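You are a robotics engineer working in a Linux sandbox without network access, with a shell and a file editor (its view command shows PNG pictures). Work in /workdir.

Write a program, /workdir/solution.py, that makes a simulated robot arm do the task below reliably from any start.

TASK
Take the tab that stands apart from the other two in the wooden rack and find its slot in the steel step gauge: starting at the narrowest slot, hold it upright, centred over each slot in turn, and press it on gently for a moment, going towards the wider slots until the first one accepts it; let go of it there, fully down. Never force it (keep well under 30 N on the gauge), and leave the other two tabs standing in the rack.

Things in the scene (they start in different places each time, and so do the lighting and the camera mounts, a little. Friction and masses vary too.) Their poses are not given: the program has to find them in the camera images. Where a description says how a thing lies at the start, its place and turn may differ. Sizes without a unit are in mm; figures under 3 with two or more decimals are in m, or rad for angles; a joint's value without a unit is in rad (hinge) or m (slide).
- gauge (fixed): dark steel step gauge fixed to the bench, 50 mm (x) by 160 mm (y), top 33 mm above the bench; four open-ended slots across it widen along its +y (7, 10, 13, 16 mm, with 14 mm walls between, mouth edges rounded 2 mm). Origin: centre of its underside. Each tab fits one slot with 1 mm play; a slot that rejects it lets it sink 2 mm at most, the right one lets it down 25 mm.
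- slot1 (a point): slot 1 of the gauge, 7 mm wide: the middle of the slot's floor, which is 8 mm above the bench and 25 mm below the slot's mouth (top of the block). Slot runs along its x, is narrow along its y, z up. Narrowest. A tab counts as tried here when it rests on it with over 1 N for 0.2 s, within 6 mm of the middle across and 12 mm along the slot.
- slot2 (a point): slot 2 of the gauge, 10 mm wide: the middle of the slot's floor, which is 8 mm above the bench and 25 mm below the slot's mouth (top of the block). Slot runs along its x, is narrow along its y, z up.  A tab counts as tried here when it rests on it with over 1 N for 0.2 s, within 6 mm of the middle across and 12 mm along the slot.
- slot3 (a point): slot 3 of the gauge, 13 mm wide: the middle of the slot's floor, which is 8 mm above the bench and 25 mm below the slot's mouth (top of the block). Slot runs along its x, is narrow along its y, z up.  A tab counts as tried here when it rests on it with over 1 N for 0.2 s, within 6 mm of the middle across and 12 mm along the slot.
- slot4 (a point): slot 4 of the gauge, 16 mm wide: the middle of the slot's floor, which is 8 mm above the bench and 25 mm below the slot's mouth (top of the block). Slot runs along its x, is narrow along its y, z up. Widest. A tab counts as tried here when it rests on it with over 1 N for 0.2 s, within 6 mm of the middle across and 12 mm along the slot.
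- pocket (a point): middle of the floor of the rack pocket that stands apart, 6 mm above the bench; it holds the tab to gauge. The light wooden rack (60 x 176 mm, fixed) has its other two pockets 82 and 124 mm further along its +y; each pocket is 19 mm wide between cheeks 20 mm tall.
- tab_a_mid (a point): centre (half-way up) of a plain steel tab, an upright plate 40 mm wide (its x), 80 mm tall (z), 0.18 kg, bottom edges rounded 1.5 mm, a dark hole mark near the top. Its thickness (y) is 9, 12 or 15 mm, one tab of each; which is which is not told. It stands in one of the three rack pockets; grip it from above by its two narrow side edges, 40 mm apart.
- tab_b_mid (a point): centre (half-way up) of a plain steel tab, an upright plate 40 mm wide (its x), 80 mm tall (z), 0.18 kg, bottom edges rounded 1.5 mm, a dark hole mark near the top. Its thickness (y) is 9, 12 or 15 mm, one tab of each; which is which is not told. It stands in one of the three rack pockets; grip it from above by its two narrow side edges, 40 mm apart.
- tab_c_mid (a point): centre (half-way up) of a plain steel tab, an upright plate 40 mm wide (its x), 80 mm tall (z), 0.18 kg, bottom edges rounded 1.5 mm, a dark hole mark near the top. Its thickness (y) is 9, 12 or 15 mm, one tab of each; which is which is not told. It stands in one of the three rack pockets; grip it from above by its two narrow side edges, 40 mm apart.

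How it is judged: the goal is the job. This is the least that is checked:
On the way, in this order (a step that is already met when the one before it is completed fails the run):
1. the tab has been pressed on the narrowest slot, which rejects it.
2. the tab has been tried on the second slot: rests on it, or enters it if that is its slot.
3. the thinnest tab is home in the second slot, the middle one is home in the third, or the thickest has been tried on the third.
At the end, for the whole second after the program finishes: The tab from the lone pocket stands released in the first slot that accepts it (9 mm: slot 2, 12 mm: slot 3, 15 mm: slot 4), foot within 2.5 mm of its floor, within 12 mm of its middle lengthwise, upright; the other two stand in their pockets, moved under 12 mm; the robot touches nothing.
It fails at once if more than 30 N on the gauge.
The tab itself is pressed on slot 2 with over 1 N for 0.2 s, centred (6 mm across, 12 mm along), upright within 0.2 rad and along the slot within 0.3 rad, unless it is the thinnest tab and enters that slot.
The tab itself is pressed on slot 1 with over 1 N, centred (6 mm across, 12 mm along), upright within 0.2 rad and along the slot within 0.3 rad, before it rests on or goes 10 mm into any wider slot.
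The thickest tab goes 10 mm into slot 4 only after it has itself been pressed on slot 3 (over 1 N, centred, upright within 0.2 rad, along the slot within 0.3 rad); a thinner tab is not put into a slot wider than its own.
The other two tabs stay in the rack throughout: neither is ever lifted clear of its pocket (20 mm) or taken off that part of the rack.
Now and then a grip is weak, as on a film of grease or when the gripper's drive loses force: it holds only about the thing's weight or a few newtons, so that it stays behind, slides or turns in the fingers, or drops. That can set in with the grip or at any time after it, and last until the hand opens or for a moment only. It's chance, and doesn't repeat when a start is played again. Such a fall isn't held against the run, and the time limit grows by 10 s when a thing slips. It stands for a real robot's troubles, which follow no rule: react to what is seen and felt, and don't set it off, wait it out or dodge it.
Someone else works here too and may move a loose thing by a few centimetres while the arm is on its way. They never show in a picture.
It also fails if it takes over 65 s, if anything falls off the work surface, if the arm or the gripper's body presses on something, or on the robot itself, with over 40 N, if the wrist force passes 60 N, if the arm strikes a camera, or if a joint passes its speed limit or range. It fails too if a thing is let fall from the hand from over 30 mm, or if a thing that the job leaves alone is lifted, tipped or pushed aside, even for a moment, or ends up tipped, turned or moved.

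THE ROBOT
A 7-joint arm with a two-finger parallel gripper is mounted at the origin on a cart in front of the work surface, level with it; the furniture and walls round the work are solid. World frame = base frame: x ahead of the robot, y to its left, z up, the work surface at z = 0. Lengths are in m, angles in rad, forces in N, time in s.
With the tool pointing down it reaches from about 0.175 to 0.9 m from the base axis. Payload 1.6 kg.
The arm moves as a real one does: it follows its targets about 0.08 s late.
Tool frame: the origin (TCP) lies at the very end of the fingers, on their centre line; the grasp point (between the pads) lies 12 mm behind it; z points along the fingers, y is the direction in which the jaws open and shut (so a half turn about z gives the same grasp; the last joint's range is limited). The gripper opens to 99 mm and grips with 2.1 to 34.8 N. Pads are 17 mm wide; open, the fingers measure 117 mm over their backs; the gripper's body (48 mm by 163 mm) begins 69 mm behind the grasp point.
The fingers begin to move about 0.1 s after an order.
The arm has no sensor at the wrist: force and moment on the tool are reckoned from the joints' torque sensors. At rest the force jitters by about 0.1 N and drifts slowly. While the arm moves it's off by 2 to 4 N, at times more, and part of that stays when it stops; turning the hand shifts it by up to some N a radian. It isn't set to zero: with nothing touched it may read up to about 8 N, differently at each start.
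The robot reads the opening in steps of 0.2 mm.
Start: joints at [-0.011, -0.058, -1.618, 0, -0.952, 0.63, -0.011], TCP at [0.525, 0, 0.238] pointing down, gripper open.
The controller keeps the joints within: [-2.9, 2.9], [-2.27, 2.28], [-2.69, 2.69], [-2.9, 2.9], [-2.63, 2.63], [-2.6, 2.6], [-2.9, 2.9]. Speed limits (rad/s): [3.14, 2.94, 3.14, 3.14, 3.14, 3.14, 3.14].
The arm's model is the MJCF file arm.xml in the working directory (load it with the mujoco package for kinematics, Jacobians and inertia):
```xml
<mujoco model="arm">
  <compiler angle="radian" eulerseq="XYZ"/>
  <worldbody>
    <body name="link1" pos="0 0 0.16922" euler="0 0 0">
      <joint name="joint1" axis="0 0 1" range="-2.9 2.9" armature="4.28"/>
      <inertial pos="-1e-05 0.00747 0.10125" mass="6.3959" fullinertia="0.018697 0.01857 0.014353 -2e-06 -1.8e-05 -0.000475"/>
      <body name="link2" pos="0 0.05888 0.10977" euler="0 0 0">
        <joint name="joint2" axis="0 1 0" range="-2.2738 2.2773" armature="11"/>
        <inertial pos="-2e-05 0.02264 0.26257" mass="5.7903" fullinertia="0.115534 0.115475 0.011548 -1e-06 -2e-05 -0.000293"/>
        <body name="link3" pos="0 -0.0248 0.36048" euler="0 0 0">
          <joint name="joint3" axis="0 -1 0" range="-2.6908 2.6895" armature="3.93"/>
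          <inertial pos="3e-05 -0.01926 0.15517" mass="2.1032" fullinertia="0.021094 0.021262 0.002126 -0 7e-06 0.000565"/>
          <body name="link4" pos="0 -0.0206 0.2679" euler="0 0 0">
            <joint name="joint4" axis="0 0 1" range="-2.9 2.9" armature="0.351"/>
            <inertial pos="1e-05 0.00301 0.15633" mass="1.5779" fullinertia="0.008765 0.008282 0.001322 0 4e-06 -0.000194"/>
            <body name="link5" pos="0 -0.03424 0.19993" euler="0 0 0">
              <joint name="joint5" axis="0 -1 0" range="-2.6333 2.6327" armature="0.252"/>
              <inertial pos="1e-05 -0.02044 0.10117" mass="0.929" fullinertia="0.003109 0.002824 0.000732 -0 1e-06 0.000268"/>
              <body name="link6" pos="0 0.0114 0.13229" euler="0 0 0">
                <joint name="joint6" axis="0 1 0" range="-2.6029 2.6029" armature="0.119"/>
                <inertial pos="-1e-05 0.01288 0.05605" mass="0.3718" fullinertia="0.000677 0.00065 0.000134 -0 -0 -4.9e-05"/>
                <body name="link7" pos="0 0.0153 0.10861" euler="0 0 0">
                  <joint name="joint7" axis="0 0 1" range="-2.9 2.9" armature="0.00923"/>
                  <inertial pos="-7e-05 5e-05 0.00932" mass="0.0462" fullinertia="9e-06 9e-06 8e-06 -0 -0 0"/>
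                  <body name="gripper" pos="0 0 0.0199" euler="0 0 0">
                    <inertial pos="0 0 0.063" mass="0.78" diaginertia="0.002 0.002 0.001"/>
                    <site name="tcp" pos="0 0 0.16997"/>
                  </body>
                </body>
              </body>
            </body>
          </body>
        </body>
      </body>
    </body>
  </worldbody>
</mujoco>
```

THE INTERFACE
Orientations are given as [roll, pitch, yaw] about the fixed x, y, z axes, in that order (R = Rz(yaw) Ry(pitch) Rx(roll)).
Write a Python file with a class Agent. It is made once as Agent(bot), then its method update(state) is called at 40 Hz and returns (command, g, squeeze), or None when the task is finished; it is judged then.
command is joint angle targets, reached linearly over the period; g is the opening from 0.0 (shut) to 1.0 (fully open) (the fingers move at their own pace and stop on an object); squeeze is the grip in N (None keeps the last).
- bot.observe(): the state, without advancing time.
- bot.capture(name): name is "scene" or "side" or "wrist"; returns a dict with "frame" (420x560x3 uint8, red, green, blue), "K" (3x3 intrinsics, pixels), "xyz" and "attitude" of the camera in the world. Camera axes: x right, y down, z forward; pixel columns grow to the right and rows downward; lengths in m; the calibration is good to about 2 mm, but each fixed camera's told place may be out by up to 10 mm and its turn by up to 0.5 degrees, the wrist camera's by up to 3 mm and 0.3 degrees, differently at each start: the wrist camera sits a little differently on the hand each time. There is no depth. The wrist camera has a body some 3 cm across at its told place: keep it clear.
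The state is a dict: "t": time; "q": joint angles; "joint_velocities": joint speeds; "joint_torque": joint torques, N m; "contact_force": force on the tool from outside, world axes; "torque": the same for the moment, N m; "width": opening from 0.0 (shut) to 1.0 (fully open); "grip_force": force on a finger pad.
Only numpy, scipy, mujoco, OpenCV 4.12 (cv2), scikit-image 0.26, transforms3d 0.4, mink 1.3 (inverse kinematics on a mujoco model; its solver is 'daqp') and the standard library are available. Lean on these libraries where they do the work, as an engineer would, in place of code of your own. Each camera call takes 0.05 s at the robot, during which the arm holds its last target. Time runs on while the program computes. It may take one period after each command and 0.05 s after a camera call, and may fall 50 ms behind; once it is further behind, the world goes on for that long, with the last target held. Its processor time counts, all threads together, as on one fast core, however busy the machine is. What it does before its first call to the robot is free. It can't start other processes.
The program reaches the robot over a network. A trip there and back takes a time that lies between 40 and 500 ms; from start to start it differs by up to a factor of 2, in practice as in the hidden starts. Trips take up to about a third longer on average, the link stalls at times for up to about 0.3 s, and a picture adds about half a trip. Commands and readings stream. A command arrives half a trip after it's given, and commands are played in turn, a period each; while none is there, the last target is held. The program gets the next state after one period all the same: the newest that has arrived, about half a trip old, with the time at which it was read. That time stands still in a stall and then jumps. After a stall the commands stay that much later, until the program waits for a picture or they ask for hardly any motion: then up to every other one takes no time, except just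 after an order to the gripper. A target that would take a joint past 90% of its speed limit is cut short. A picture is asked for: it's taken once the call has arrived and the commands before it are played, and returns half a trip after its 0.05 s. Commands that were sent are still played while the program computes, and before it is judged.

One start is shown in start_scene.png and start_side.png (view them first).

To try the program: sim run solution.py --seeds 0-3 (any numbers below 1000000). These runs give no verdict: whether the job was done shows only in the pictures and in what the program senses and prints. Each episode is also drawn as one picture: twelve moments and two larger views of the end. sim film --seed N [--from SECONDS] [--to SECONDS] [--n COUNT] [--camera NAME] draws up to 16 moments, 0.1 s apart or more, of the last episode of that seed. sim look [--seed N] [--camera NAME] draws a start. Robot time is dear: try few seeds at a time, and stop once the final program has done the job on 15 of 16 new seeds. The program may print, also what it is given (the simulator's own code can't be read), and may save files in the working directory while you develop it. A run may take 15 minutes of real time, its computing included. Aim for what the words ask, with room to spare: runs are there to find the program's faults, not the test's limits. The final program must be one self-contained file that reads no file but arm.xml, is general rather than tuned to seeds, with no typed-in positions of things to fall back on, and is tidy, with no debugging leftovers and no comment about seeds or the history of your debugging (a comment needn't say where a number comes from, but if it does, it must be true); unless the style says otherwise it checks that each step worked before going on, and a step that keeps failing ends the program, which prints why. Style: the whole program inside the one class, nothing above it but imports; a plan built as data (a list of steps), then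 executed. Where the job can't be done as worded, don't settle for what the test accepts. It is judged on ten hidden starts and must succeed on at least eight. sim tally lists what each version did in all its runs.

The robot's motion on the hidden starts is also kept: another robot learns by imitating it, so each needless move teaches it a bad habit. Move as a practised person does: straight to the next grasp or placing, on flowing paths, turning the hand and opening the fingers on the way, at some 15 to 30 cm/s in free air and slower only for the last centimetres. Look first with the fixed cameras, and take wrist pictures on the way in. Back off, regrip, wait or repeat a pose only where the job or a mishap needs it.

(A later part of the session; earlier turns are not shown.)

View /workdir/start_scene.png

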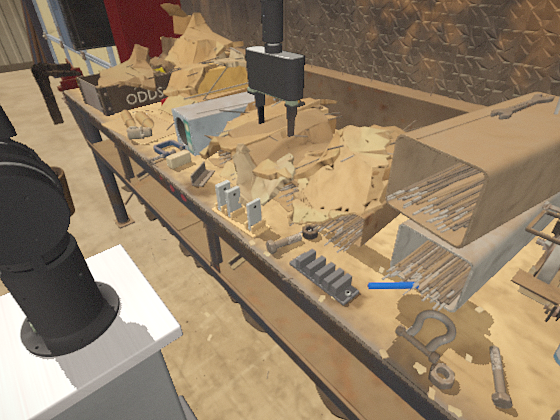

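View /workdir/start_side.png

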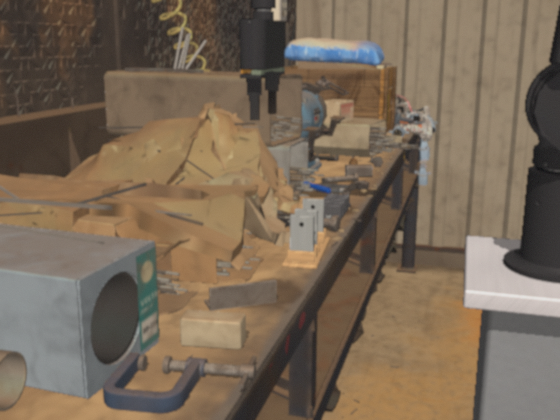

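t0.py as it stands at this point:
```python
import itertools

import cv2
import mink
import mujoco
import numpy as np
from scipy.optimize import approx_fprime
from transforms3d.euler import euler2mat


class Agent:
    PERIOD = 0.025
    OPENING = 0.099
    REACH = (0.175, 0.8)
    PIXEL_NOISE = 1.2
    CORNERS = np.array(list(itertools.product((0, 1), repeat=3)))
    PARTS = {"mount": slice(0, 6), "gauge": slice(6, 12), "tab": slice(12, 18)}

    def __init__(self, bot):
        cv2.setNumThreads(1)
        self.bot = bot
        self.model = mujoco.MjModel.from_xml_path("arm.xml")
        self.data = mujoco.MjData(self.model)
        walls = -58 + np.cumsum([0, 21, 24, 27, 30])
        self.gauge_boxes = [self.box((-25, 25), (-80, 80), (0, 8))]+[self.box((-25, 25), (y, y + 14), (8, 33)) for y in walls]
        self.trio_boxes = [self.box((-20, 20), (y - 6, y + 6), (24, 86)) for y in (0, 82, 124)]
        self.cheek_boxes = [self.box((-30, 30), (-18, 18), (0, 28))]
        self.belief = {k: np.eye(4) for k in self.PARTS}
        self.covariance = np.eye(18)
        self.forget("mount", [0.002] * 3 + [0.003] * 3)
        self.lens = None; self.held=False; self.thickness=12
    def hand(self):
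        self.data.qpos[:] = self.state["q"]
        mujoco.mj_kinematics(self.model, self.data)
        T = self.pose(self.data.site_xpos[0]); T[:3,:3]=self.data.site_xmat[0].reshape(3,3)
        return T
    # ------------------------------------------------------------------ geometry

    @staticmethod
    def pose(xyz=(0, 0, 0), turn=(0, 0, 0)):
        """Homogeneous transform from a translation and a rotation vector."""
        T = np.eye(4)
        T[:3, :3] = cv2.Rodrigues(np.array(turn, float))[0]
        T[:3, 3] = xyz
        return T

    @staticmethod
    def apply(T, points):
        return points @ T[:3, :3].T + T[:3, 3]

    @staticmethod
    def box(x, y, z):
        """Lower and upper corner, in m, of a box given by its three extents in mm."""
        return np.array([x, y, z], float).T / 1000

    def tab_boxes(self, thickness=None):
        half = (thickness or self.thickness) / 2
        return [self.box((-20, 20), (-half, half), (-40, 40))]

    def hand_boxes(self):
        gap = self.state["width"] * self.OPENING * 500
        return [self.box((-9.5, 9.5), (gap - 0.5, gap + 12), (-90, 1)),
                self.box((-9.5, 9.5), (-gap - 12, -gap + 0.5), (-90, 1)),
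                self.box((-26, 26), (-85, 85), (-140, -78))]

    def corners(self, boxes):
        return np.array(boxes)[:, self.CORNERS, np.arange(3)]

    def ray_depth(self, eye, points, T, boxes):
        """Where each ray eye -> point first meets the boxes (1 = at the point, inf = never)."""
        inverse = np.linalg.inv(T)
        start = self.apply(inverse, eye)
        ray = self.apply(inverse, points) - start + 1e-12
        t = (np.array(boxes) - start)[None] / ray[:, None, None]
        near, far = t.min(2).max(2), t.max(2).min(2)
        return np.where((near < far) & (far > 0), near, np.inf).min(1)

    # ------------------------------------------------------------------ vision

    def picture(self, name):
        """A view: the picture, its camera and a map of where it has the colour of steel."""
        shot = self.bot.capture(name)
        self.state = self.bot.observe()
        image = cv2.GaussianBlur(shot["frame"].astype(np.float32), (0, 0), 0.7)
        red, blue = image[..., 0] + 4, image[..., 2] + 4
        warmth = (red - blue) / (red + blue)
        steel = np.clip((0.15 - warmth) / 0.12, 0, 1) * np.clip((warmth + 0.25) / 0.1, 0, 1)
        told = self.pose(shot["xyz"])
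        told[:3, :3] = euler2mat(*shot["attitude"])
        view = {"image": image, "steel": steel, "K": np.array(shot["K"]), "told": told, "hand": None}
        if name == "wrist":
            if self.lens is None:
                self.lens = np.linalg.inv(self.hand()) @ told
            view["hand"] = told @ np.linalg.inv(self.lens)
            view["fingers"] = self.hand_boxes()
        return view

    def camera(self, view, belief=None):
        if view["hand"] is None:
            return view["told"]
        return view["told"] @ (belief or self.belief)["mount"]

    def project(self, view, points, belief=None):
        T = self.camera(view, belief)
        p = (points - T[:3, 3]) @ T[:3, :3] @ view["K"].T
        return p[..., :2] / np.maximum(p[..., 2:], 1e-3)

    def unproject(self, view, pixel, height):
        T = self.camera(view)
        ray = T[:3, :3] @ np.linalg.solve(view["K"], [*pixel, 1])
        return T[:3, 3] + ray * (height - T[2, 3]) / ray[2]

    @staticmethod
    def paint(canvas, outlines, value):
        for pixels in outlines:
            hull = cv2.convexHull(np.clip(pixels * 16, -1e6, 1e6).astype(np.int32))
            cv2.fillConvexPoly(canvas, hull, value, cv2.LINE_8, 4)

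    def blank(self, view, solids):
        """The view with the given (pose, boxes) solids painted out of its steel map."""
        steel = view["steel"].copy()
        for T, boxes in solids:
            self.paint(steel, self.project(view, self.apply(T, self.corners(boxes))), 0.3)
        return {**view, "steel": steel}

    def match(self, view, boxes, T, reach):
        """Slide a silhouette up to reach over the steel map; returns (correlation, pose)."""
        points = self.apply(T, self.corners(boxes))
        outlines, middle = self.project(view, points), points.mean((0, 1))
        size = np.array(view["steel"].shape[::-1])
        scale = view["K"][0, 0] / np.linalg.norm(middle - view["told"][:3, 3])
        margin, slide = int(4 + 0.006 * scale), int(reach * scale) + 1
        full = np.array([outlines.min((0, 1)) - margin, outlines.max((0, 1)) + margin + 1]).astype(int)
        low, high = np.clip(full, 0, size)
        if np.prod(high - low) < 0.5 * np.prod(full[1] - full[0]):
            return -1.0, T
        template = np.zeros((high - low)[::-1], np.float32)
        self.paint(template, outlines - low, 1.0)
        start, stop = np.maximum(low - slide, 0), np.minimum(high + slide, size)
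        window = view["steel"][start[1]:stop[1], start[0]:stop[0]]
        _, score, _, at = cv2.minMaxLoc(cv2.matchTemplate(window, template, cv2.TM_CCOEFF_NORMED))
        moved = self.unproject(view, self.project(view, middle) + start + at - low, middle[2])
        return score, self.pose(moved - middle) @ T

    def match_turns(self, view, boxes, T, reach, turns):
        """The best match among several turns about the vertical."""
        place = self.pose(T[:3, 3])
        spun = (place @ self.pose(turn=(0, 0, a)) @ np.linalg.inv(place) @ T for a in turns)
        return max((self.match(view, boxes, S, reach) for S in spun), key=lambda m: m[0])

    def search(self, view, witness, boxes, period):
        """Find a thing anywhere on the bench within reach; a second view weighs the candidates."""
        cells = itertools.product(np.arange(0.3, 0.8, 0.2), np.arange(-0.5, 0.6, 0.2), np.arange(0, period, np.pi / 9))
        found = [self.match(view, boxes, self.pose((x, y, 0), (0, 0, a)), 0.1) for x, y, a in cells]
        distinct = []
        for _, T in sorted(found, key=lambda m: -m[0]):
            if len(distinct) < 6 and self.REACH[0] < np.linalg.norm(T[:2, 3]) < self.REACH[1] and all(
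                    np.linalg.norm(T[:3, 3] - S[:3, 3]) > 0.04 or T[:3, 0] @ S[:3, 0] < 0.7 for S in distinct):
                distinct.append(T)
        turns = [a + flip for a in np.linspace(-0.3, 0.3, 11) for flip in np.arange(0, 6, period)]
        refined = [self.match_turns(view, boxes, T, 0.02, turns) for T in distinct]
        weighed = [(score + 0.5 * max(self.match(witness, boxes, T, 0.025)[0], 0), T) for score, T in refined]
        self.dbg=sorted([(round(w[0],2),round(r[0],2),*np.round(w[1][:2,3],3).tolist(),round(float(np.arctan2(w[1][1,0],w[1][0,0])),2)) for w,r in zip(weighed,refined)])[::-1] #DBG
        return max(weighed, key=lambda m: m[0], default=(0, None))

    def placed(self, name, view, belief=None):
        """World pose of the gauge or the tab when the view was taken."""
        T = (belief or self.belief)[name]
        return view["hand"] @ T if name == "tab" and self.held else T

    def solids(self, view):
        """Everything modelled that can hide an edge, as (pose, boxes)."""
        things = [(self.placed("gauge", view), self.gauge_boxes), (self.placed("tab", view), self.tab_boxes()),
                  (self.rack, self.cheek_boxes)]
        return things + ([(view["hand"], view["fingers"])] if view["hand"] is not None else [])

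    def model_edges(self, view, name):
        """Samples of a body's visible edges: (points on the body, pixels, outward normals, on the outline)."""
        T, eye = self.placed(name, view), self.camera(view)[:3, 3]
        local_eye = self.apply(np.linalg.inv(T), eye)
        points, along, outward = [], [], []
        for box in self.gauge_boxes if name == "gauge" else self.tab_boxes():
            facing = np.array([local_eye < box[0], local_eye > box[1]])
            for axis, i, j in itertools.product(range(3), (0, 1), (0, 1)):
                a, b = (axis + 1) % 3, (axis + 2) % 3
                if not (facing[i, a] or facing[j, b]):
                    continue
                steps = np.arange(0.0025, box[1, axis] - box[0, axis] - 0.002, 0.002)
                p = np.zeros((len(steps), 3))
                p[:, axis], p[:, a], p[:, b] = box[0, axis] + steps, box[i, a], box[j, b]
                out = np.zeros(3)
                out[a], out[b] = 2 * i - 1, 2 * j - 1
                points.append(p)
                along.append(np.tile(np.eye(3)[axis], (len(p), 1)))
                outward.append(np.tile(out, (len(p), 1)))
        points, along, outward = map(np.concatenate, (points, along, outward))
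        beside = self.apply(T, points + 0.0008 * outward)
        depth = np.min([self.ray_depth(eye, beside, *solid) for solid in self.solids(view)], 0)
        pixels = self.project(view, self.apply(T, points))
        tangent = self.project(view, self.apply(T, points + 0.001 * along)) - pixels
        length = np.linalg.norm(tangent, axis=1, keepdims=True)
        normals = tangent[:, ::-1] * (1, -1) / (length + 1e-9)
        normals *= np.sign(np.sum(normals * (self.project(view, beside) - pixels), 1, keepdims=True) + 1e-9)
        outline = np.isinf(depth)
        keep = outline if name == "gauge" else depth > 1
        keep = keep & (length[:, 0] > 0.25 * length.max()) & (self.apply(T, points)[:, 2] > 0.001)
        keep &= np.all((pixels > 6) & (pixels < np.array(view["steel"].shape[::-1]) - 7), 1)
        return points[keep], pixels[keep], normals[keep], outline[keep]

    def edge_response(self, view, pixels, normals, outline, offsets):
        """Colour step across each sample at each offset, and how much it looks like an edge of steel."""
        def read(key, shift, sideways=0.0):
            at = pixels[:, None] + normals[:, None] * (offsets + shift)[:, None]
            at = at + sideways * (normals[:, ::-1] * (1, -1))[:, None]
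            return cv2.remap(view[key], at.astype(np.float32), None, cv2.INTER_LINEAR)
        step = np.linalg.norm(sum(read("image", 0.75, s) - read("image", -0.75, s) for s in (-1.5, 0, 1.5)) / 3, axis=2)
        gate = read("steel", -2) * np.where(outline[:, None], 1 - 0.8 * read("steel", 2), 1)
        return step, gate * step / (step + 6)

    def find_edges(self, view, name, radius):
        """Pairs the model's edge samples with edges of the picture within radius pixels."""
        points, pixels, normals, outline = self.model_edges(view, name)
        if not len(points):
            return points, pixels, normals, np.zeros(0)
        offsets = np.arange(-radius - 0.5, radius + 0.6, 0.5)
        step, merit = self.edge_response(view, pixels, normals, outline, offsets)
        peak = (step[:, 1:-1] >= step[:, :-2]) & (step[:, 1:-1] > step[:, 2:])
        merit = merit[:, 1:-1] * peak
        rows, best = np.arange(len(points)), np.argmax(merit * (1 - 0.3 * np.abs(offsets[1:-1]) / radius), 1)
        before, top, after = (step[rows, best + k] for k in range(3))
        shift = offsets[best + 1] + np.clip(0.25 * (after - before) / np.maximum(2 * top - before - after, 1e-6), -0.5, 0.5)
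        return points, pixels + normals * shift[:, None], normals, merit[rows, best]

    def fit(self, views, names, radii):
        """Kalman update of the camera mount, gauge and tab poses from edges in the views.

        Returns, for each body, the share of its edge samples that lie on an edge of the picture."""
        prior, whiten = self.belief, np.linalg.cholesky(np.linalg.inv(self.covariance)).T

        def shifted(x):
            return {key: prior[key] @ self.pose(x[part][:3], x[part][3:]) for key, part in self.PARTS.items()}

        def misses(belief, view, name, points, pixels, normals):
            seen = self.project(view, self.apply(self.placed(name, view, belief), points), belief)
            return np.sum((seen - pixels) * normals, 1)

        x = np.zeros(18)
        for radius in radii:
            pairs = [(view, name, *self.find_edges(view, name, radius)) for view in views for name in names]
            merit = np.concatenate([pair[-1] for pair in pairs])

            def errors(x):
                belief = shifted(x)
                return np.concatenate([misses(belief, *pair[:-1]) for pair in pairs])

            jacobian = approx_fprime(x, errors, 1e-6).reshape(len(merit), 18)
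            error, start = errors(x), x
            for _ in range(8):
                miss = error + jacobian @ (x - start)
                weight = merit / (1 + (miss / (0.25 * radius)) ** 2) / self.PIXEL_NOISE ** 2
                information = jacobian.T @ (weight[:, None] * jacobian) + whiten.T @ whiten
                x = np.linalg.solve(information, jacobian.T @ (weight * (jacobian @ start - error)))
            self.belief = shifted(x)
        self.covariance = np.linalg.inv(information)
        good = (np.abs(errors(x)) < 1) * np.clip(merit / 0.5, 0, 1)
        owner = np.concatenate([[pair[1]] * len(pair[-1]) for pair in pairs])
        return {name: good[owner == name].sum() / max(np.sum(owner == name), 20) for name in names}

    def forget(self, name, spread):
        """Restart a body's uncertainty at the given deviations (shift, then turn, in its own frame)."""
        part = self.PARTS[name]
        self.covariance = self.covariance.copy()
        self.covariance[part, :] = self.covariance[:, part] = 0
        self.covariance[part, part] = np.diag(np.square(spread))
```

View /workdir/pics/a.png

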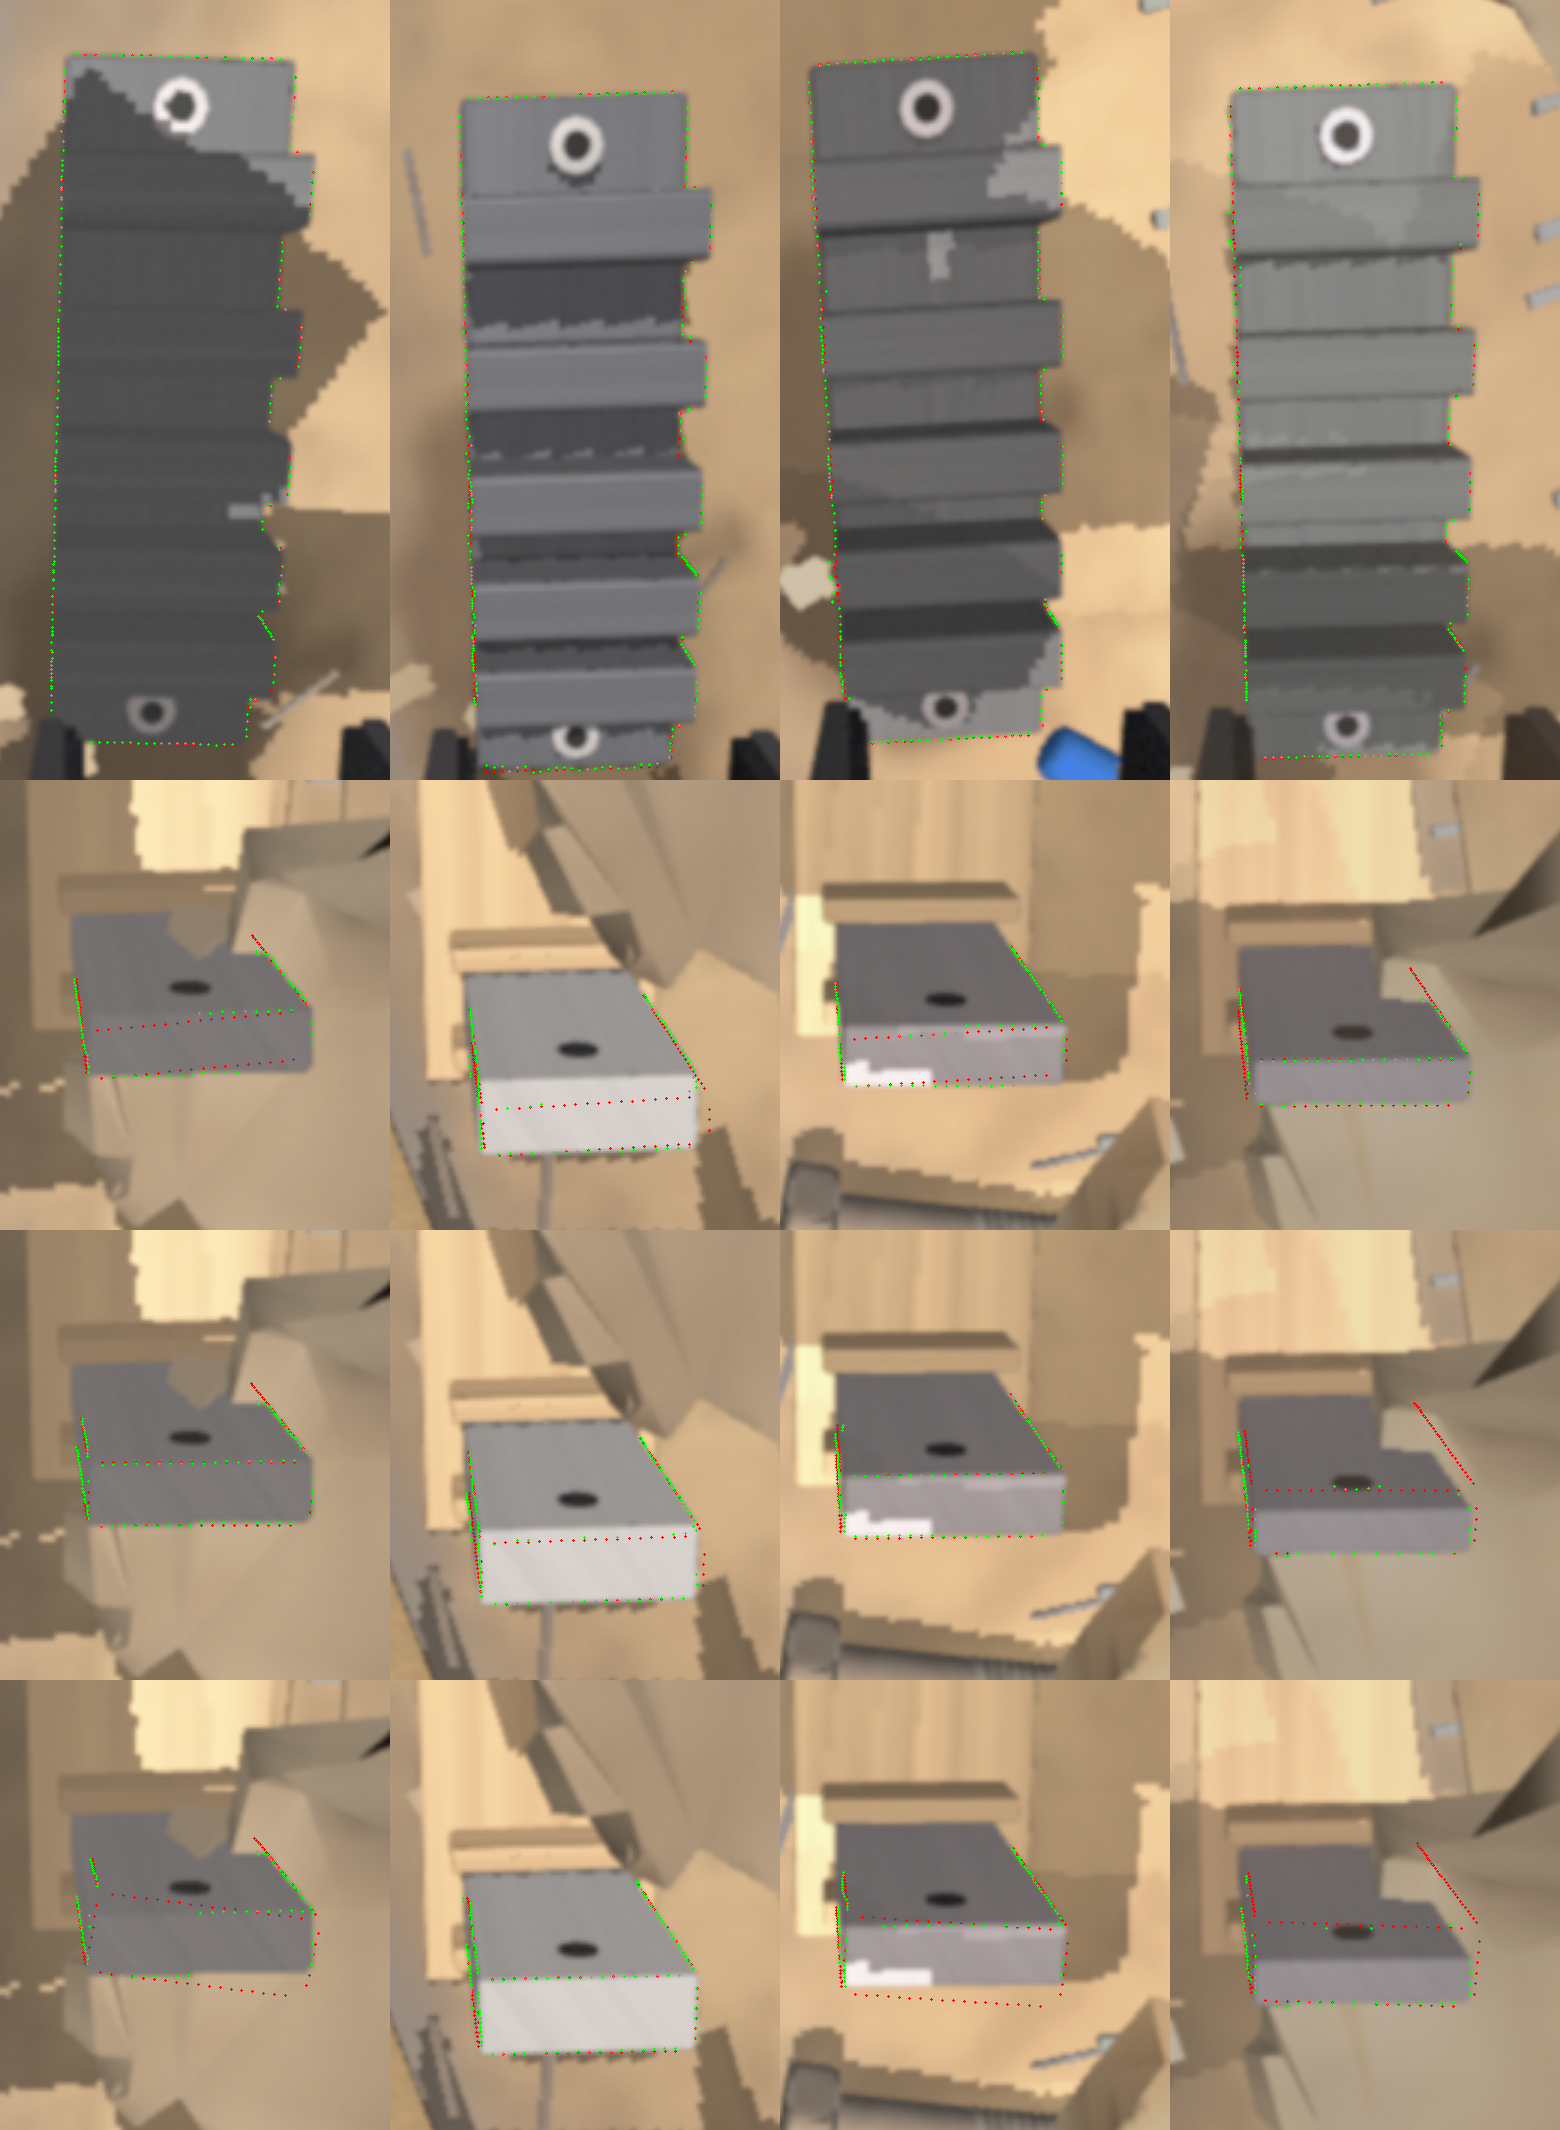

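```bash
cd /workdir; python - <<'E'
s=open('vision.txt').read()
s=s.replace('''        _, score, _, at = cv2.minMaxLoc(cv2.matchTemplate(window, template, cv2.TM_CCOEFF_NORMED))
''','''        if window.sum() < 0.3 * template.sum():
            return -1.0, T
        _, score, _, at = cv2.minMaxLoc(cv2.matchTemplate(window, template, cv2.TM_CCOEFF_NORMED))
''')
s=s.replace('''        told = self.pose(shot["xyz"])''','''        steel[::2, ::2] += 0.05  # a correlation is undefined on a perfectly even patch
        told = self.pose(shot["xyz"])''')
s=s.replace('''                steps = np.arange(0.0025, box[1, axis] - box[0, axis] - 0.002, 0.002)
                p = np.zeros((len(steps), 3))
                p[:, axis], p[:, a], p[:, b] = box[0, axis] + steps, box[i, a], box[j, b]
''','''                ends = box.copy()
                ends[:, axis] += (0.002, -0.002)
                ends[:, a], ends[:, b] = box[i, a], box[j, b]
                span = np.linalg.norm(np.subtract(*self.project(view, self.apply(T, ends))))
                p = np.linspace(*ends, min(int(span / 3), 80) + 1)
''')
s=s.replace("keep & (length[:, 0] > 0.25 * length.max()) & (self.apply","keep & (self.apply")
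open('vision.txt','w').write(s)
E
cat > motion.txt <<'E'
    # ------------------------------------------------------------------ motion

    def command(self, T):
        """The order that takes the hand to pose T."""
        self.target = T
        self.reach_task.set_target(mink.SE3.from_matrix(T))
        for _ in range(2):
            posture = self.arm.q
            posture[3] *= 0.95
            self.posture_task.set_target(posture)
            self.arm.integrate_inplace(mink.solve_ik(self.arm, [self.reach_task, self.posture_task], 1, "daqp", 1e-8), 1)
        return self.arm.q, self.opening / self.OPENING, self.squeeze

    def hold(self, seconds):
        for _ in range(round(seconds / self.PERIOD)):
            yield self.command(self.target)

    def move(self, *goals, overlap=0.0):
        """Through the goals in minimum-jerk strokes; each starts overlap seconds before the last has ended."""
        origin, strokes, last, clock = self.target, [], self.target, 0.0
        for goal in goals:
            shift = goal[:3, 3] - last[:3, 3]
            turn = cv2.Rodrigues(goal[:3, :3] @ last[:3, :3].T)[0].ravel()
            distance = np.linalg.norm(shift)
            duration = max(0.15 + 1.8 * distance ** 0.5, distance / 0.19, np.linalg.norm(turn) / 1.2)
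            start = max(clock - min(overlap, 0.6 * duration), 0) if strokes else 0
            strokes.append((start, duration, shift, turn))
            last, clock = goal, start + duration
        for tick in range(1, int(clock / self.PERIOD) + 2):
            T = origin.copy()
            for start, duration, shift, turn in strokes:
                u = np.clip((tick * self.PERIOD - start) / duration, 0, 1)
                u = u ** 3 * (10 - 15 * u + 6 * u * u)
                T[:3, :3] = cv2.Rodrigues(u * turn)[0] @ T[:3, :3]
                T[:3, 3] += u * shift
            yield self.command(T)
E
cat head.txt vision.txt motion.txt > probe2.py; cat >> probe2.py <<'E'
    def raised(self,T,h): return self.pose((0,0,h))@T
    def shot(self,n):
        v=self.picture(n); self.rec.append((n,v,dict(self.belief),self.held,self.state)); return v
    def run(self):
        import pickle,time
        np.set_printoptions(precision=2,suppress=True,linewidth=170)
        pv=lambda T:np.r_[1e3*T[:3,3],np.degrees(cv2.Rodrigues(T[:3,:3])[0].ravel())]
        self.rec=[];self.arm=mink.Configuration(self.model);self.arm.update(self.state['q']);self.target=self.hand()
        self.reach_task=mink.FrameTask('tcp','site',1,1);self.posture_task=mink.PostureTask(self.model,1e-2)
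        self.opening=.099;self.squeeze=30
        sc,si,w=[self.shot(n) for n in('scene','side','wrist')]
        g=self.search(sc,si,self.gauge_boxes,np.pi)[1];print(self.dbg[:3]);self.rack=self.search(sc,si,self.trio_boxes,2*np.pi)[1];print(self.dbg[:3])
        if g[0,0]<0: g=g@self.pose(turn=(0,0,np.pi))
        self.belief['gauge']=g
        GR=np.array([[0,-1,0,0],[-1,0,0,0],[0,0,-1,-.002],[0,0,0,1.]])
        self.opening=.065
        yield from self.move(self.rack@self.pose((0,0,.112))@GR)
        v=self.shot('wrist'); vb=self.blank(v,[(v['hand'],v['fingers'])]);b0,c0=self.belief,self.covariance;res=[]
        for th in (9,12,15):
            self.belief,self.covariance=dict(b0),c0; self.thickness=th
            sc,T=self.match_turns(vb,[self.box((-20,20),(-th/2,th/2),(26,86))],self.rack,.025,np.linspace(-.12,.12,7))
            self.belief['tab']=T@self.pose((0,0,.046)); self.forget('tab',[.004,.004,1e-4,.003,.003,.05])
            q=self.fit([v],['tab'],(5,3,2));res.append((q['tab'],th,self.belief,self.covariance));print(th,q,pv(self.belief['tab']),pv(self.belief['mount']))
        _,self.thickness,self.belief,self.covariance=max(res)
        yield from self.move(self.raised(self.belief['tab']@GR,.04),self.belief['tab']@GR,overlap=.3)
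        self.opening=0
        yield from self.hold(.7)
        self.belief['tab']=np.linalg.inv(self.hand())@self.belief['tab'];self.held=True
        self.forget('tab',[.001,.001,.001,.01,.01,.01]);print('grip',pv(self.belief['tab']),self.state['width']*99,self.state['grip_force'])
        slot=lambda i,h:self.belief['gauge']@self.pose((0,[-.0405,-.018,.0075,.036][i],.073+h))@np.linalg.inv(self.belief['tab'])
        yield from self.move(self.raised(self.target,.038),slot(0,.01),overlap=.3)
        v=self.shot('wrist'); vb=self.blank(v,[(v['hand'],v['fingers']),(self.placed('tab',v),self.tab_boxes())])
        sc,self.belief['gauge']=self.match_turns(vb,self.gauge_boxes,self.belief['gauge'],.025,np.linspace(-.12,.12,9))
        self.forget('gauge',[.004,.004,1e-4,1e-4,1e-4,.03])
        print(sc,self.fit([v],['gauge','tab'],(5,3,2)),*[pv(T) for T in self.belief.values()])
        for i in range(4):
            yield from self.move(self.raised(self.target,.005*(i>0)),slot(i,.003),overlap=.15)
            yield from self.hold(.2)
            f0=self.state['contact_force'][2]
            while self.state['contact_force'][2]-f0<8 and self.target[2,3]>slot(i,-.028)[2,3]:
                yield self.command(self.raised(self.target,-.005*.025))
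            yield from self.hold(.5)
            v=self.shot('wrist');print(i,self.fit([v],['gauge','tab'],(3,2)),*[pv(T) for T in self.belief.values()])
            d=(self.hand()@self.belief['tab'])[2,3]-.073; print('depth',d*1e3)
            if d<-.01: break
        self.opening=.06
        yield from self.hold(.5)
        yield from self.move(self.raised(self.target,.06)); self.shot('wrist')
        pickle.dump((self.rec,self.log,self.thickness,self.rack),open(f'data/q{time.time():.3f}.pkl','wb'))
    def update(self,st):
        self.state=st
        if not hasattr(self,'gen'): self.gen=self.run(); self.log=[]
        r=next(self.gen,None)
        if r: self.log.append((st,self.target,self.hand()))
        return r
E
sim run probe2.py --seeds 2-4
```

```text
seed 2: ran (23.38 s, 0.5 s of it while the program computed)
  peaks (forces smoothed over 0.04 s; joint_speed as a share of its limit): {'wrist_N': 11.27, 'joint_speed': 0.66}
  printed:
    [(1.15, 0.84, 0.447, -0.236, -0.24), (1.12, 0.82, 0.447, -0.238, -0.23), (0.93, 0.73, 0.478, 0.146, -0.35)]
    [(1.32, 0.9, 0.427, 0.035, -0.35), (1.2, 0.85, 0.469, 0.151, 2.79), (1.17, 0.76, 0.439, 0.051, -0.29)]
    9 {'tab': np.float64(0.5748564697975336)} [430.03  23.24  46.     0.    -0.04 -17.34] [-0.06 -0.31  1.01 -0.   -0.04 -0.03]
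    12 {'tab': np.float64(0.7433425903320312)} [430.14  24.37  46.     0.    -0.01 -18.12] [ 0.01  0.01  0.86 -0.   -0.01 -0.  ]
    15 {'tab': np.float64(0.9555555555555556)} [429.92  24.18  45.99   0.01   0.02 -18.38] [-0.14  0.51 -3.14 -0.03  0.03  0.01]
    grip [   0.08    0.47   -1.44  127.24 -127.22    0.07] 39.72384987893463 29.99200075864792
    0.8126461505889893 {'gauge': np.float64(0.9484978540772532), 'tab': np.float64(1.0)} [-0.25  0.2  -1.63 -0.07  0.01  0.01] [ 450.36 -243.07    0.02    0.     -0.    -11.92] [   0.12    0.36   -0.81  127.15 -127.19   -0.29]
    0 {'gauge': np.float64(0.9532710280373832), 'tab': np.float64(1.0)} [-0.46  0.1  -1.44 -0.04  0.1   0.01] [ 450.51 -242.93    0.03    0.      0.    -11.97] [   0.02    0.32   -0.59  127.17 -127.23   -0.26]
    depth -0.9684292164128527
    1 {'gauge': np.float64(0.9655172413793104), 'tab': np.float64(1.0)} [-0.49  0.17 -1.33 -0.02  0.12 -0.03] [ 450.5  -242.97    0.03   -0.      0.    -11.93] [   0.09    0.28   -0.46  127.12 -127.27   -0.24]
    depth -1.2837880808394124
    2 {'gauge': np.float64(0.9921507401899858), 'tab': np.float64(1.0)} [-0.63  0.25 -1.29 -0.02  0.16 -0.14] [ 450.47 -242.98    0.03   -0.      0.    -11.81] [   0.14    0.25   -0.4   127.   -127.44   -0.31]
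    depth -2.3095856025002055
    3 {'gauge': np.float64(0.9687499384726247), 'tab': np.float64(1.0)} [-0.61  0.24 -1.31 -0.03  0.15 -0.22] [ 450.43 -242.93    0.03   -0.      0.    -11.73] [   0.1     0.24   -0.39  126.91 -127.5    -0.3 ]
    depth -26.096019570673263
seed 3: ran (20.77 s, 0.55 s of it while the program computed)
  peaks (forces smoothed over 0.04 s; joint_speed as a share of its limit): {'wrist_N': 12.77, 'joint_speed': 0.63}
  printed:
    [(1.15, 0.76, 0.432, -0.217, 0.06), (1.06, 0.73, 0.432, -0.215, -0.05), (0.8, 0.71, 0.478, 0.26, -0.41)]
    [(1.25, 0.79, 0.451, 0.085, 0.06), (1.02, 0.62, 0.447, 0.208, 3.14), (0.96, 0.6, 0.451, 0.213, 3.09)]
    9 {'tab': np.float64(0.49965554696542247)} [456.8   90.13  46.     0.     0.     4.92] [ 0.08 -0.35  0.25  0.01  0.    0.01]
    12 {'tab': np.float64(0.8214332943870908)} [456.71  90.94  46.    -0.     0.01   4.72] [-0.08 -0.1  -1.13  0.    0.01  0.01]
    15 {'tab': np.float64(0.6520041542491694)} [456.66  92.41  46.    -0.     0.01   3.53] [-0.08  0.25 -0.39 -0.    0.    0.03]
    grip [   0.16    0.6    -1.12  127.22 -127.19    0.13] 39.72384987893463 29.999974966049194
    0.8666337728500366 {'gauge': np.float64(0.9911894273127754), 'tab': np.float64(0.9974508518125953)} [-0.07 -0.34 -0.27  0.02  0.09  0.04] [ 432.71 -214.84    0.01   -0.      0.      2.14] [   0.18    0.64   -1.2   127.06 -127.2    -0.21]
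    0 {'gauge': np.float64(0.9863013698630136), 'tab': np.float64(0.9981130826271186)} [-0.29 -0.3  -0.14  0.05  0.16  0.06] [ 432.76 -214.84    0.01   -0.      0.      2.13] [   0.12    0.7    -1.25  127.08 -127.31   -0.27]
    depth -0.32234759350080466
    1 {'gauge': np.float64(0.9715909090909091), 'tab': np.float64(0.9973741750248143)} [-0.41 -0.32 -0.09  0.07  0.22  0.01] [ 432.79 -214.74    0.01   -0.      0.      2.2 ] [   0.02    0.67   -1.24  127.05 -127.41   -0.35]
    depth -1.2511372531938403
    2 {'gauge': np.float64(1.0), 'tab': np.float64(0.9952962875366211)} [-0.48 -0.29 -0.05  0.07  0.23 -0.06] [ 432.76 -214.77    0.01   -0.      0.      2.28] [   0.      0.67   -1.24  126.95 -127.49   -0.37]
    depth -25.059524436655206
seed 4: ran (18.17 s, 0.56 s of it while the program computed)
  peaks (forces smoothed over 0.04 s; joint_speed as a share of its limit): {'wrist_N': 12.55, 'joint_speed': 0.6}
  printed:
    [(1.09, 0.78, 0.459, -0.206, -0.24), (1.07, 0.77, 0.46, -0.209, 2.91), (0.9, 0.72, 0.501, 0.248, 3.08)]
    [(1.28, 0.85, 0.454, 0.106, -0.12), (1.09, 0.74, 0.472, 0.227, 2.96), (1.09, 0.72, 0.445, 0.117, -0.23)]
    9 {'tab': np.float64(0.6915351961865838)} [458.89 103.81  46.     0.     0.02  -7.31] [ 0.05 -0.09 -0.75  0.    0.02  0.03]
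    12 {'tab': np.float64(0.5340329547261082)} [459.   105.77  46.    -0.    -0.    -5.57] [ 0.08  0.04  0.03  0.   -0.    0.  ]
    15 {'tab': np.float64(0.44457536333062675)} [459.7  106.41  46.     0.    -0.    -6.09] [-0.08  0.5  -0.98 -0.02 -0.01  0.02]
    grip [   0.1     0.67   -1.3   127.2  -127.23    0.07] 39.72384987893463 30.002030432224274
    0.8001161217689514 {'gauge': np.float64(0.9106209066383627), 'tab': np.float64(0.9871794871794872)} [ 0.01  0.01 -2.93  0.09  0.08  0.09] [ 461.62 -209.37   -0.01   -0.      0.    -12.08] [   0.34    0.71   -1.28  126.34 -127.43   -0.26]
    0 {'gauge': np.float64(0.9220183486238532), 'tab': np.float64(1.0)} [-0.08  0.07 -3.03  0.11  0.12  0.12] [ 461.68 -209.34   -0.01   -0.      0.    -12.09] [   0.45    0.65   -1.13  126.35 -127.54   -0.27]
    depth -1.4327548902023506
    1 {'gauge': np.float64(0.9385474860335196), 'tab': np.float64(1.0)} [-0.14  0.11 -3.04  0.11  0.14  0.06] [ 461.66 -209.36   -0.01   -0.      0.    -12.02] [   0.49    0.63   -1.11  126.27 -127.63   -0.25]
    depth -25.219137210665487
seed 2 drawn, picture: /workdir/pics/film_13_2.png
seed 3 drawn, picture: /workdir/pics/film_13_3.png
seed 4 drawn, picture: /workdir/pics/film_13_4.png
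3 run
```

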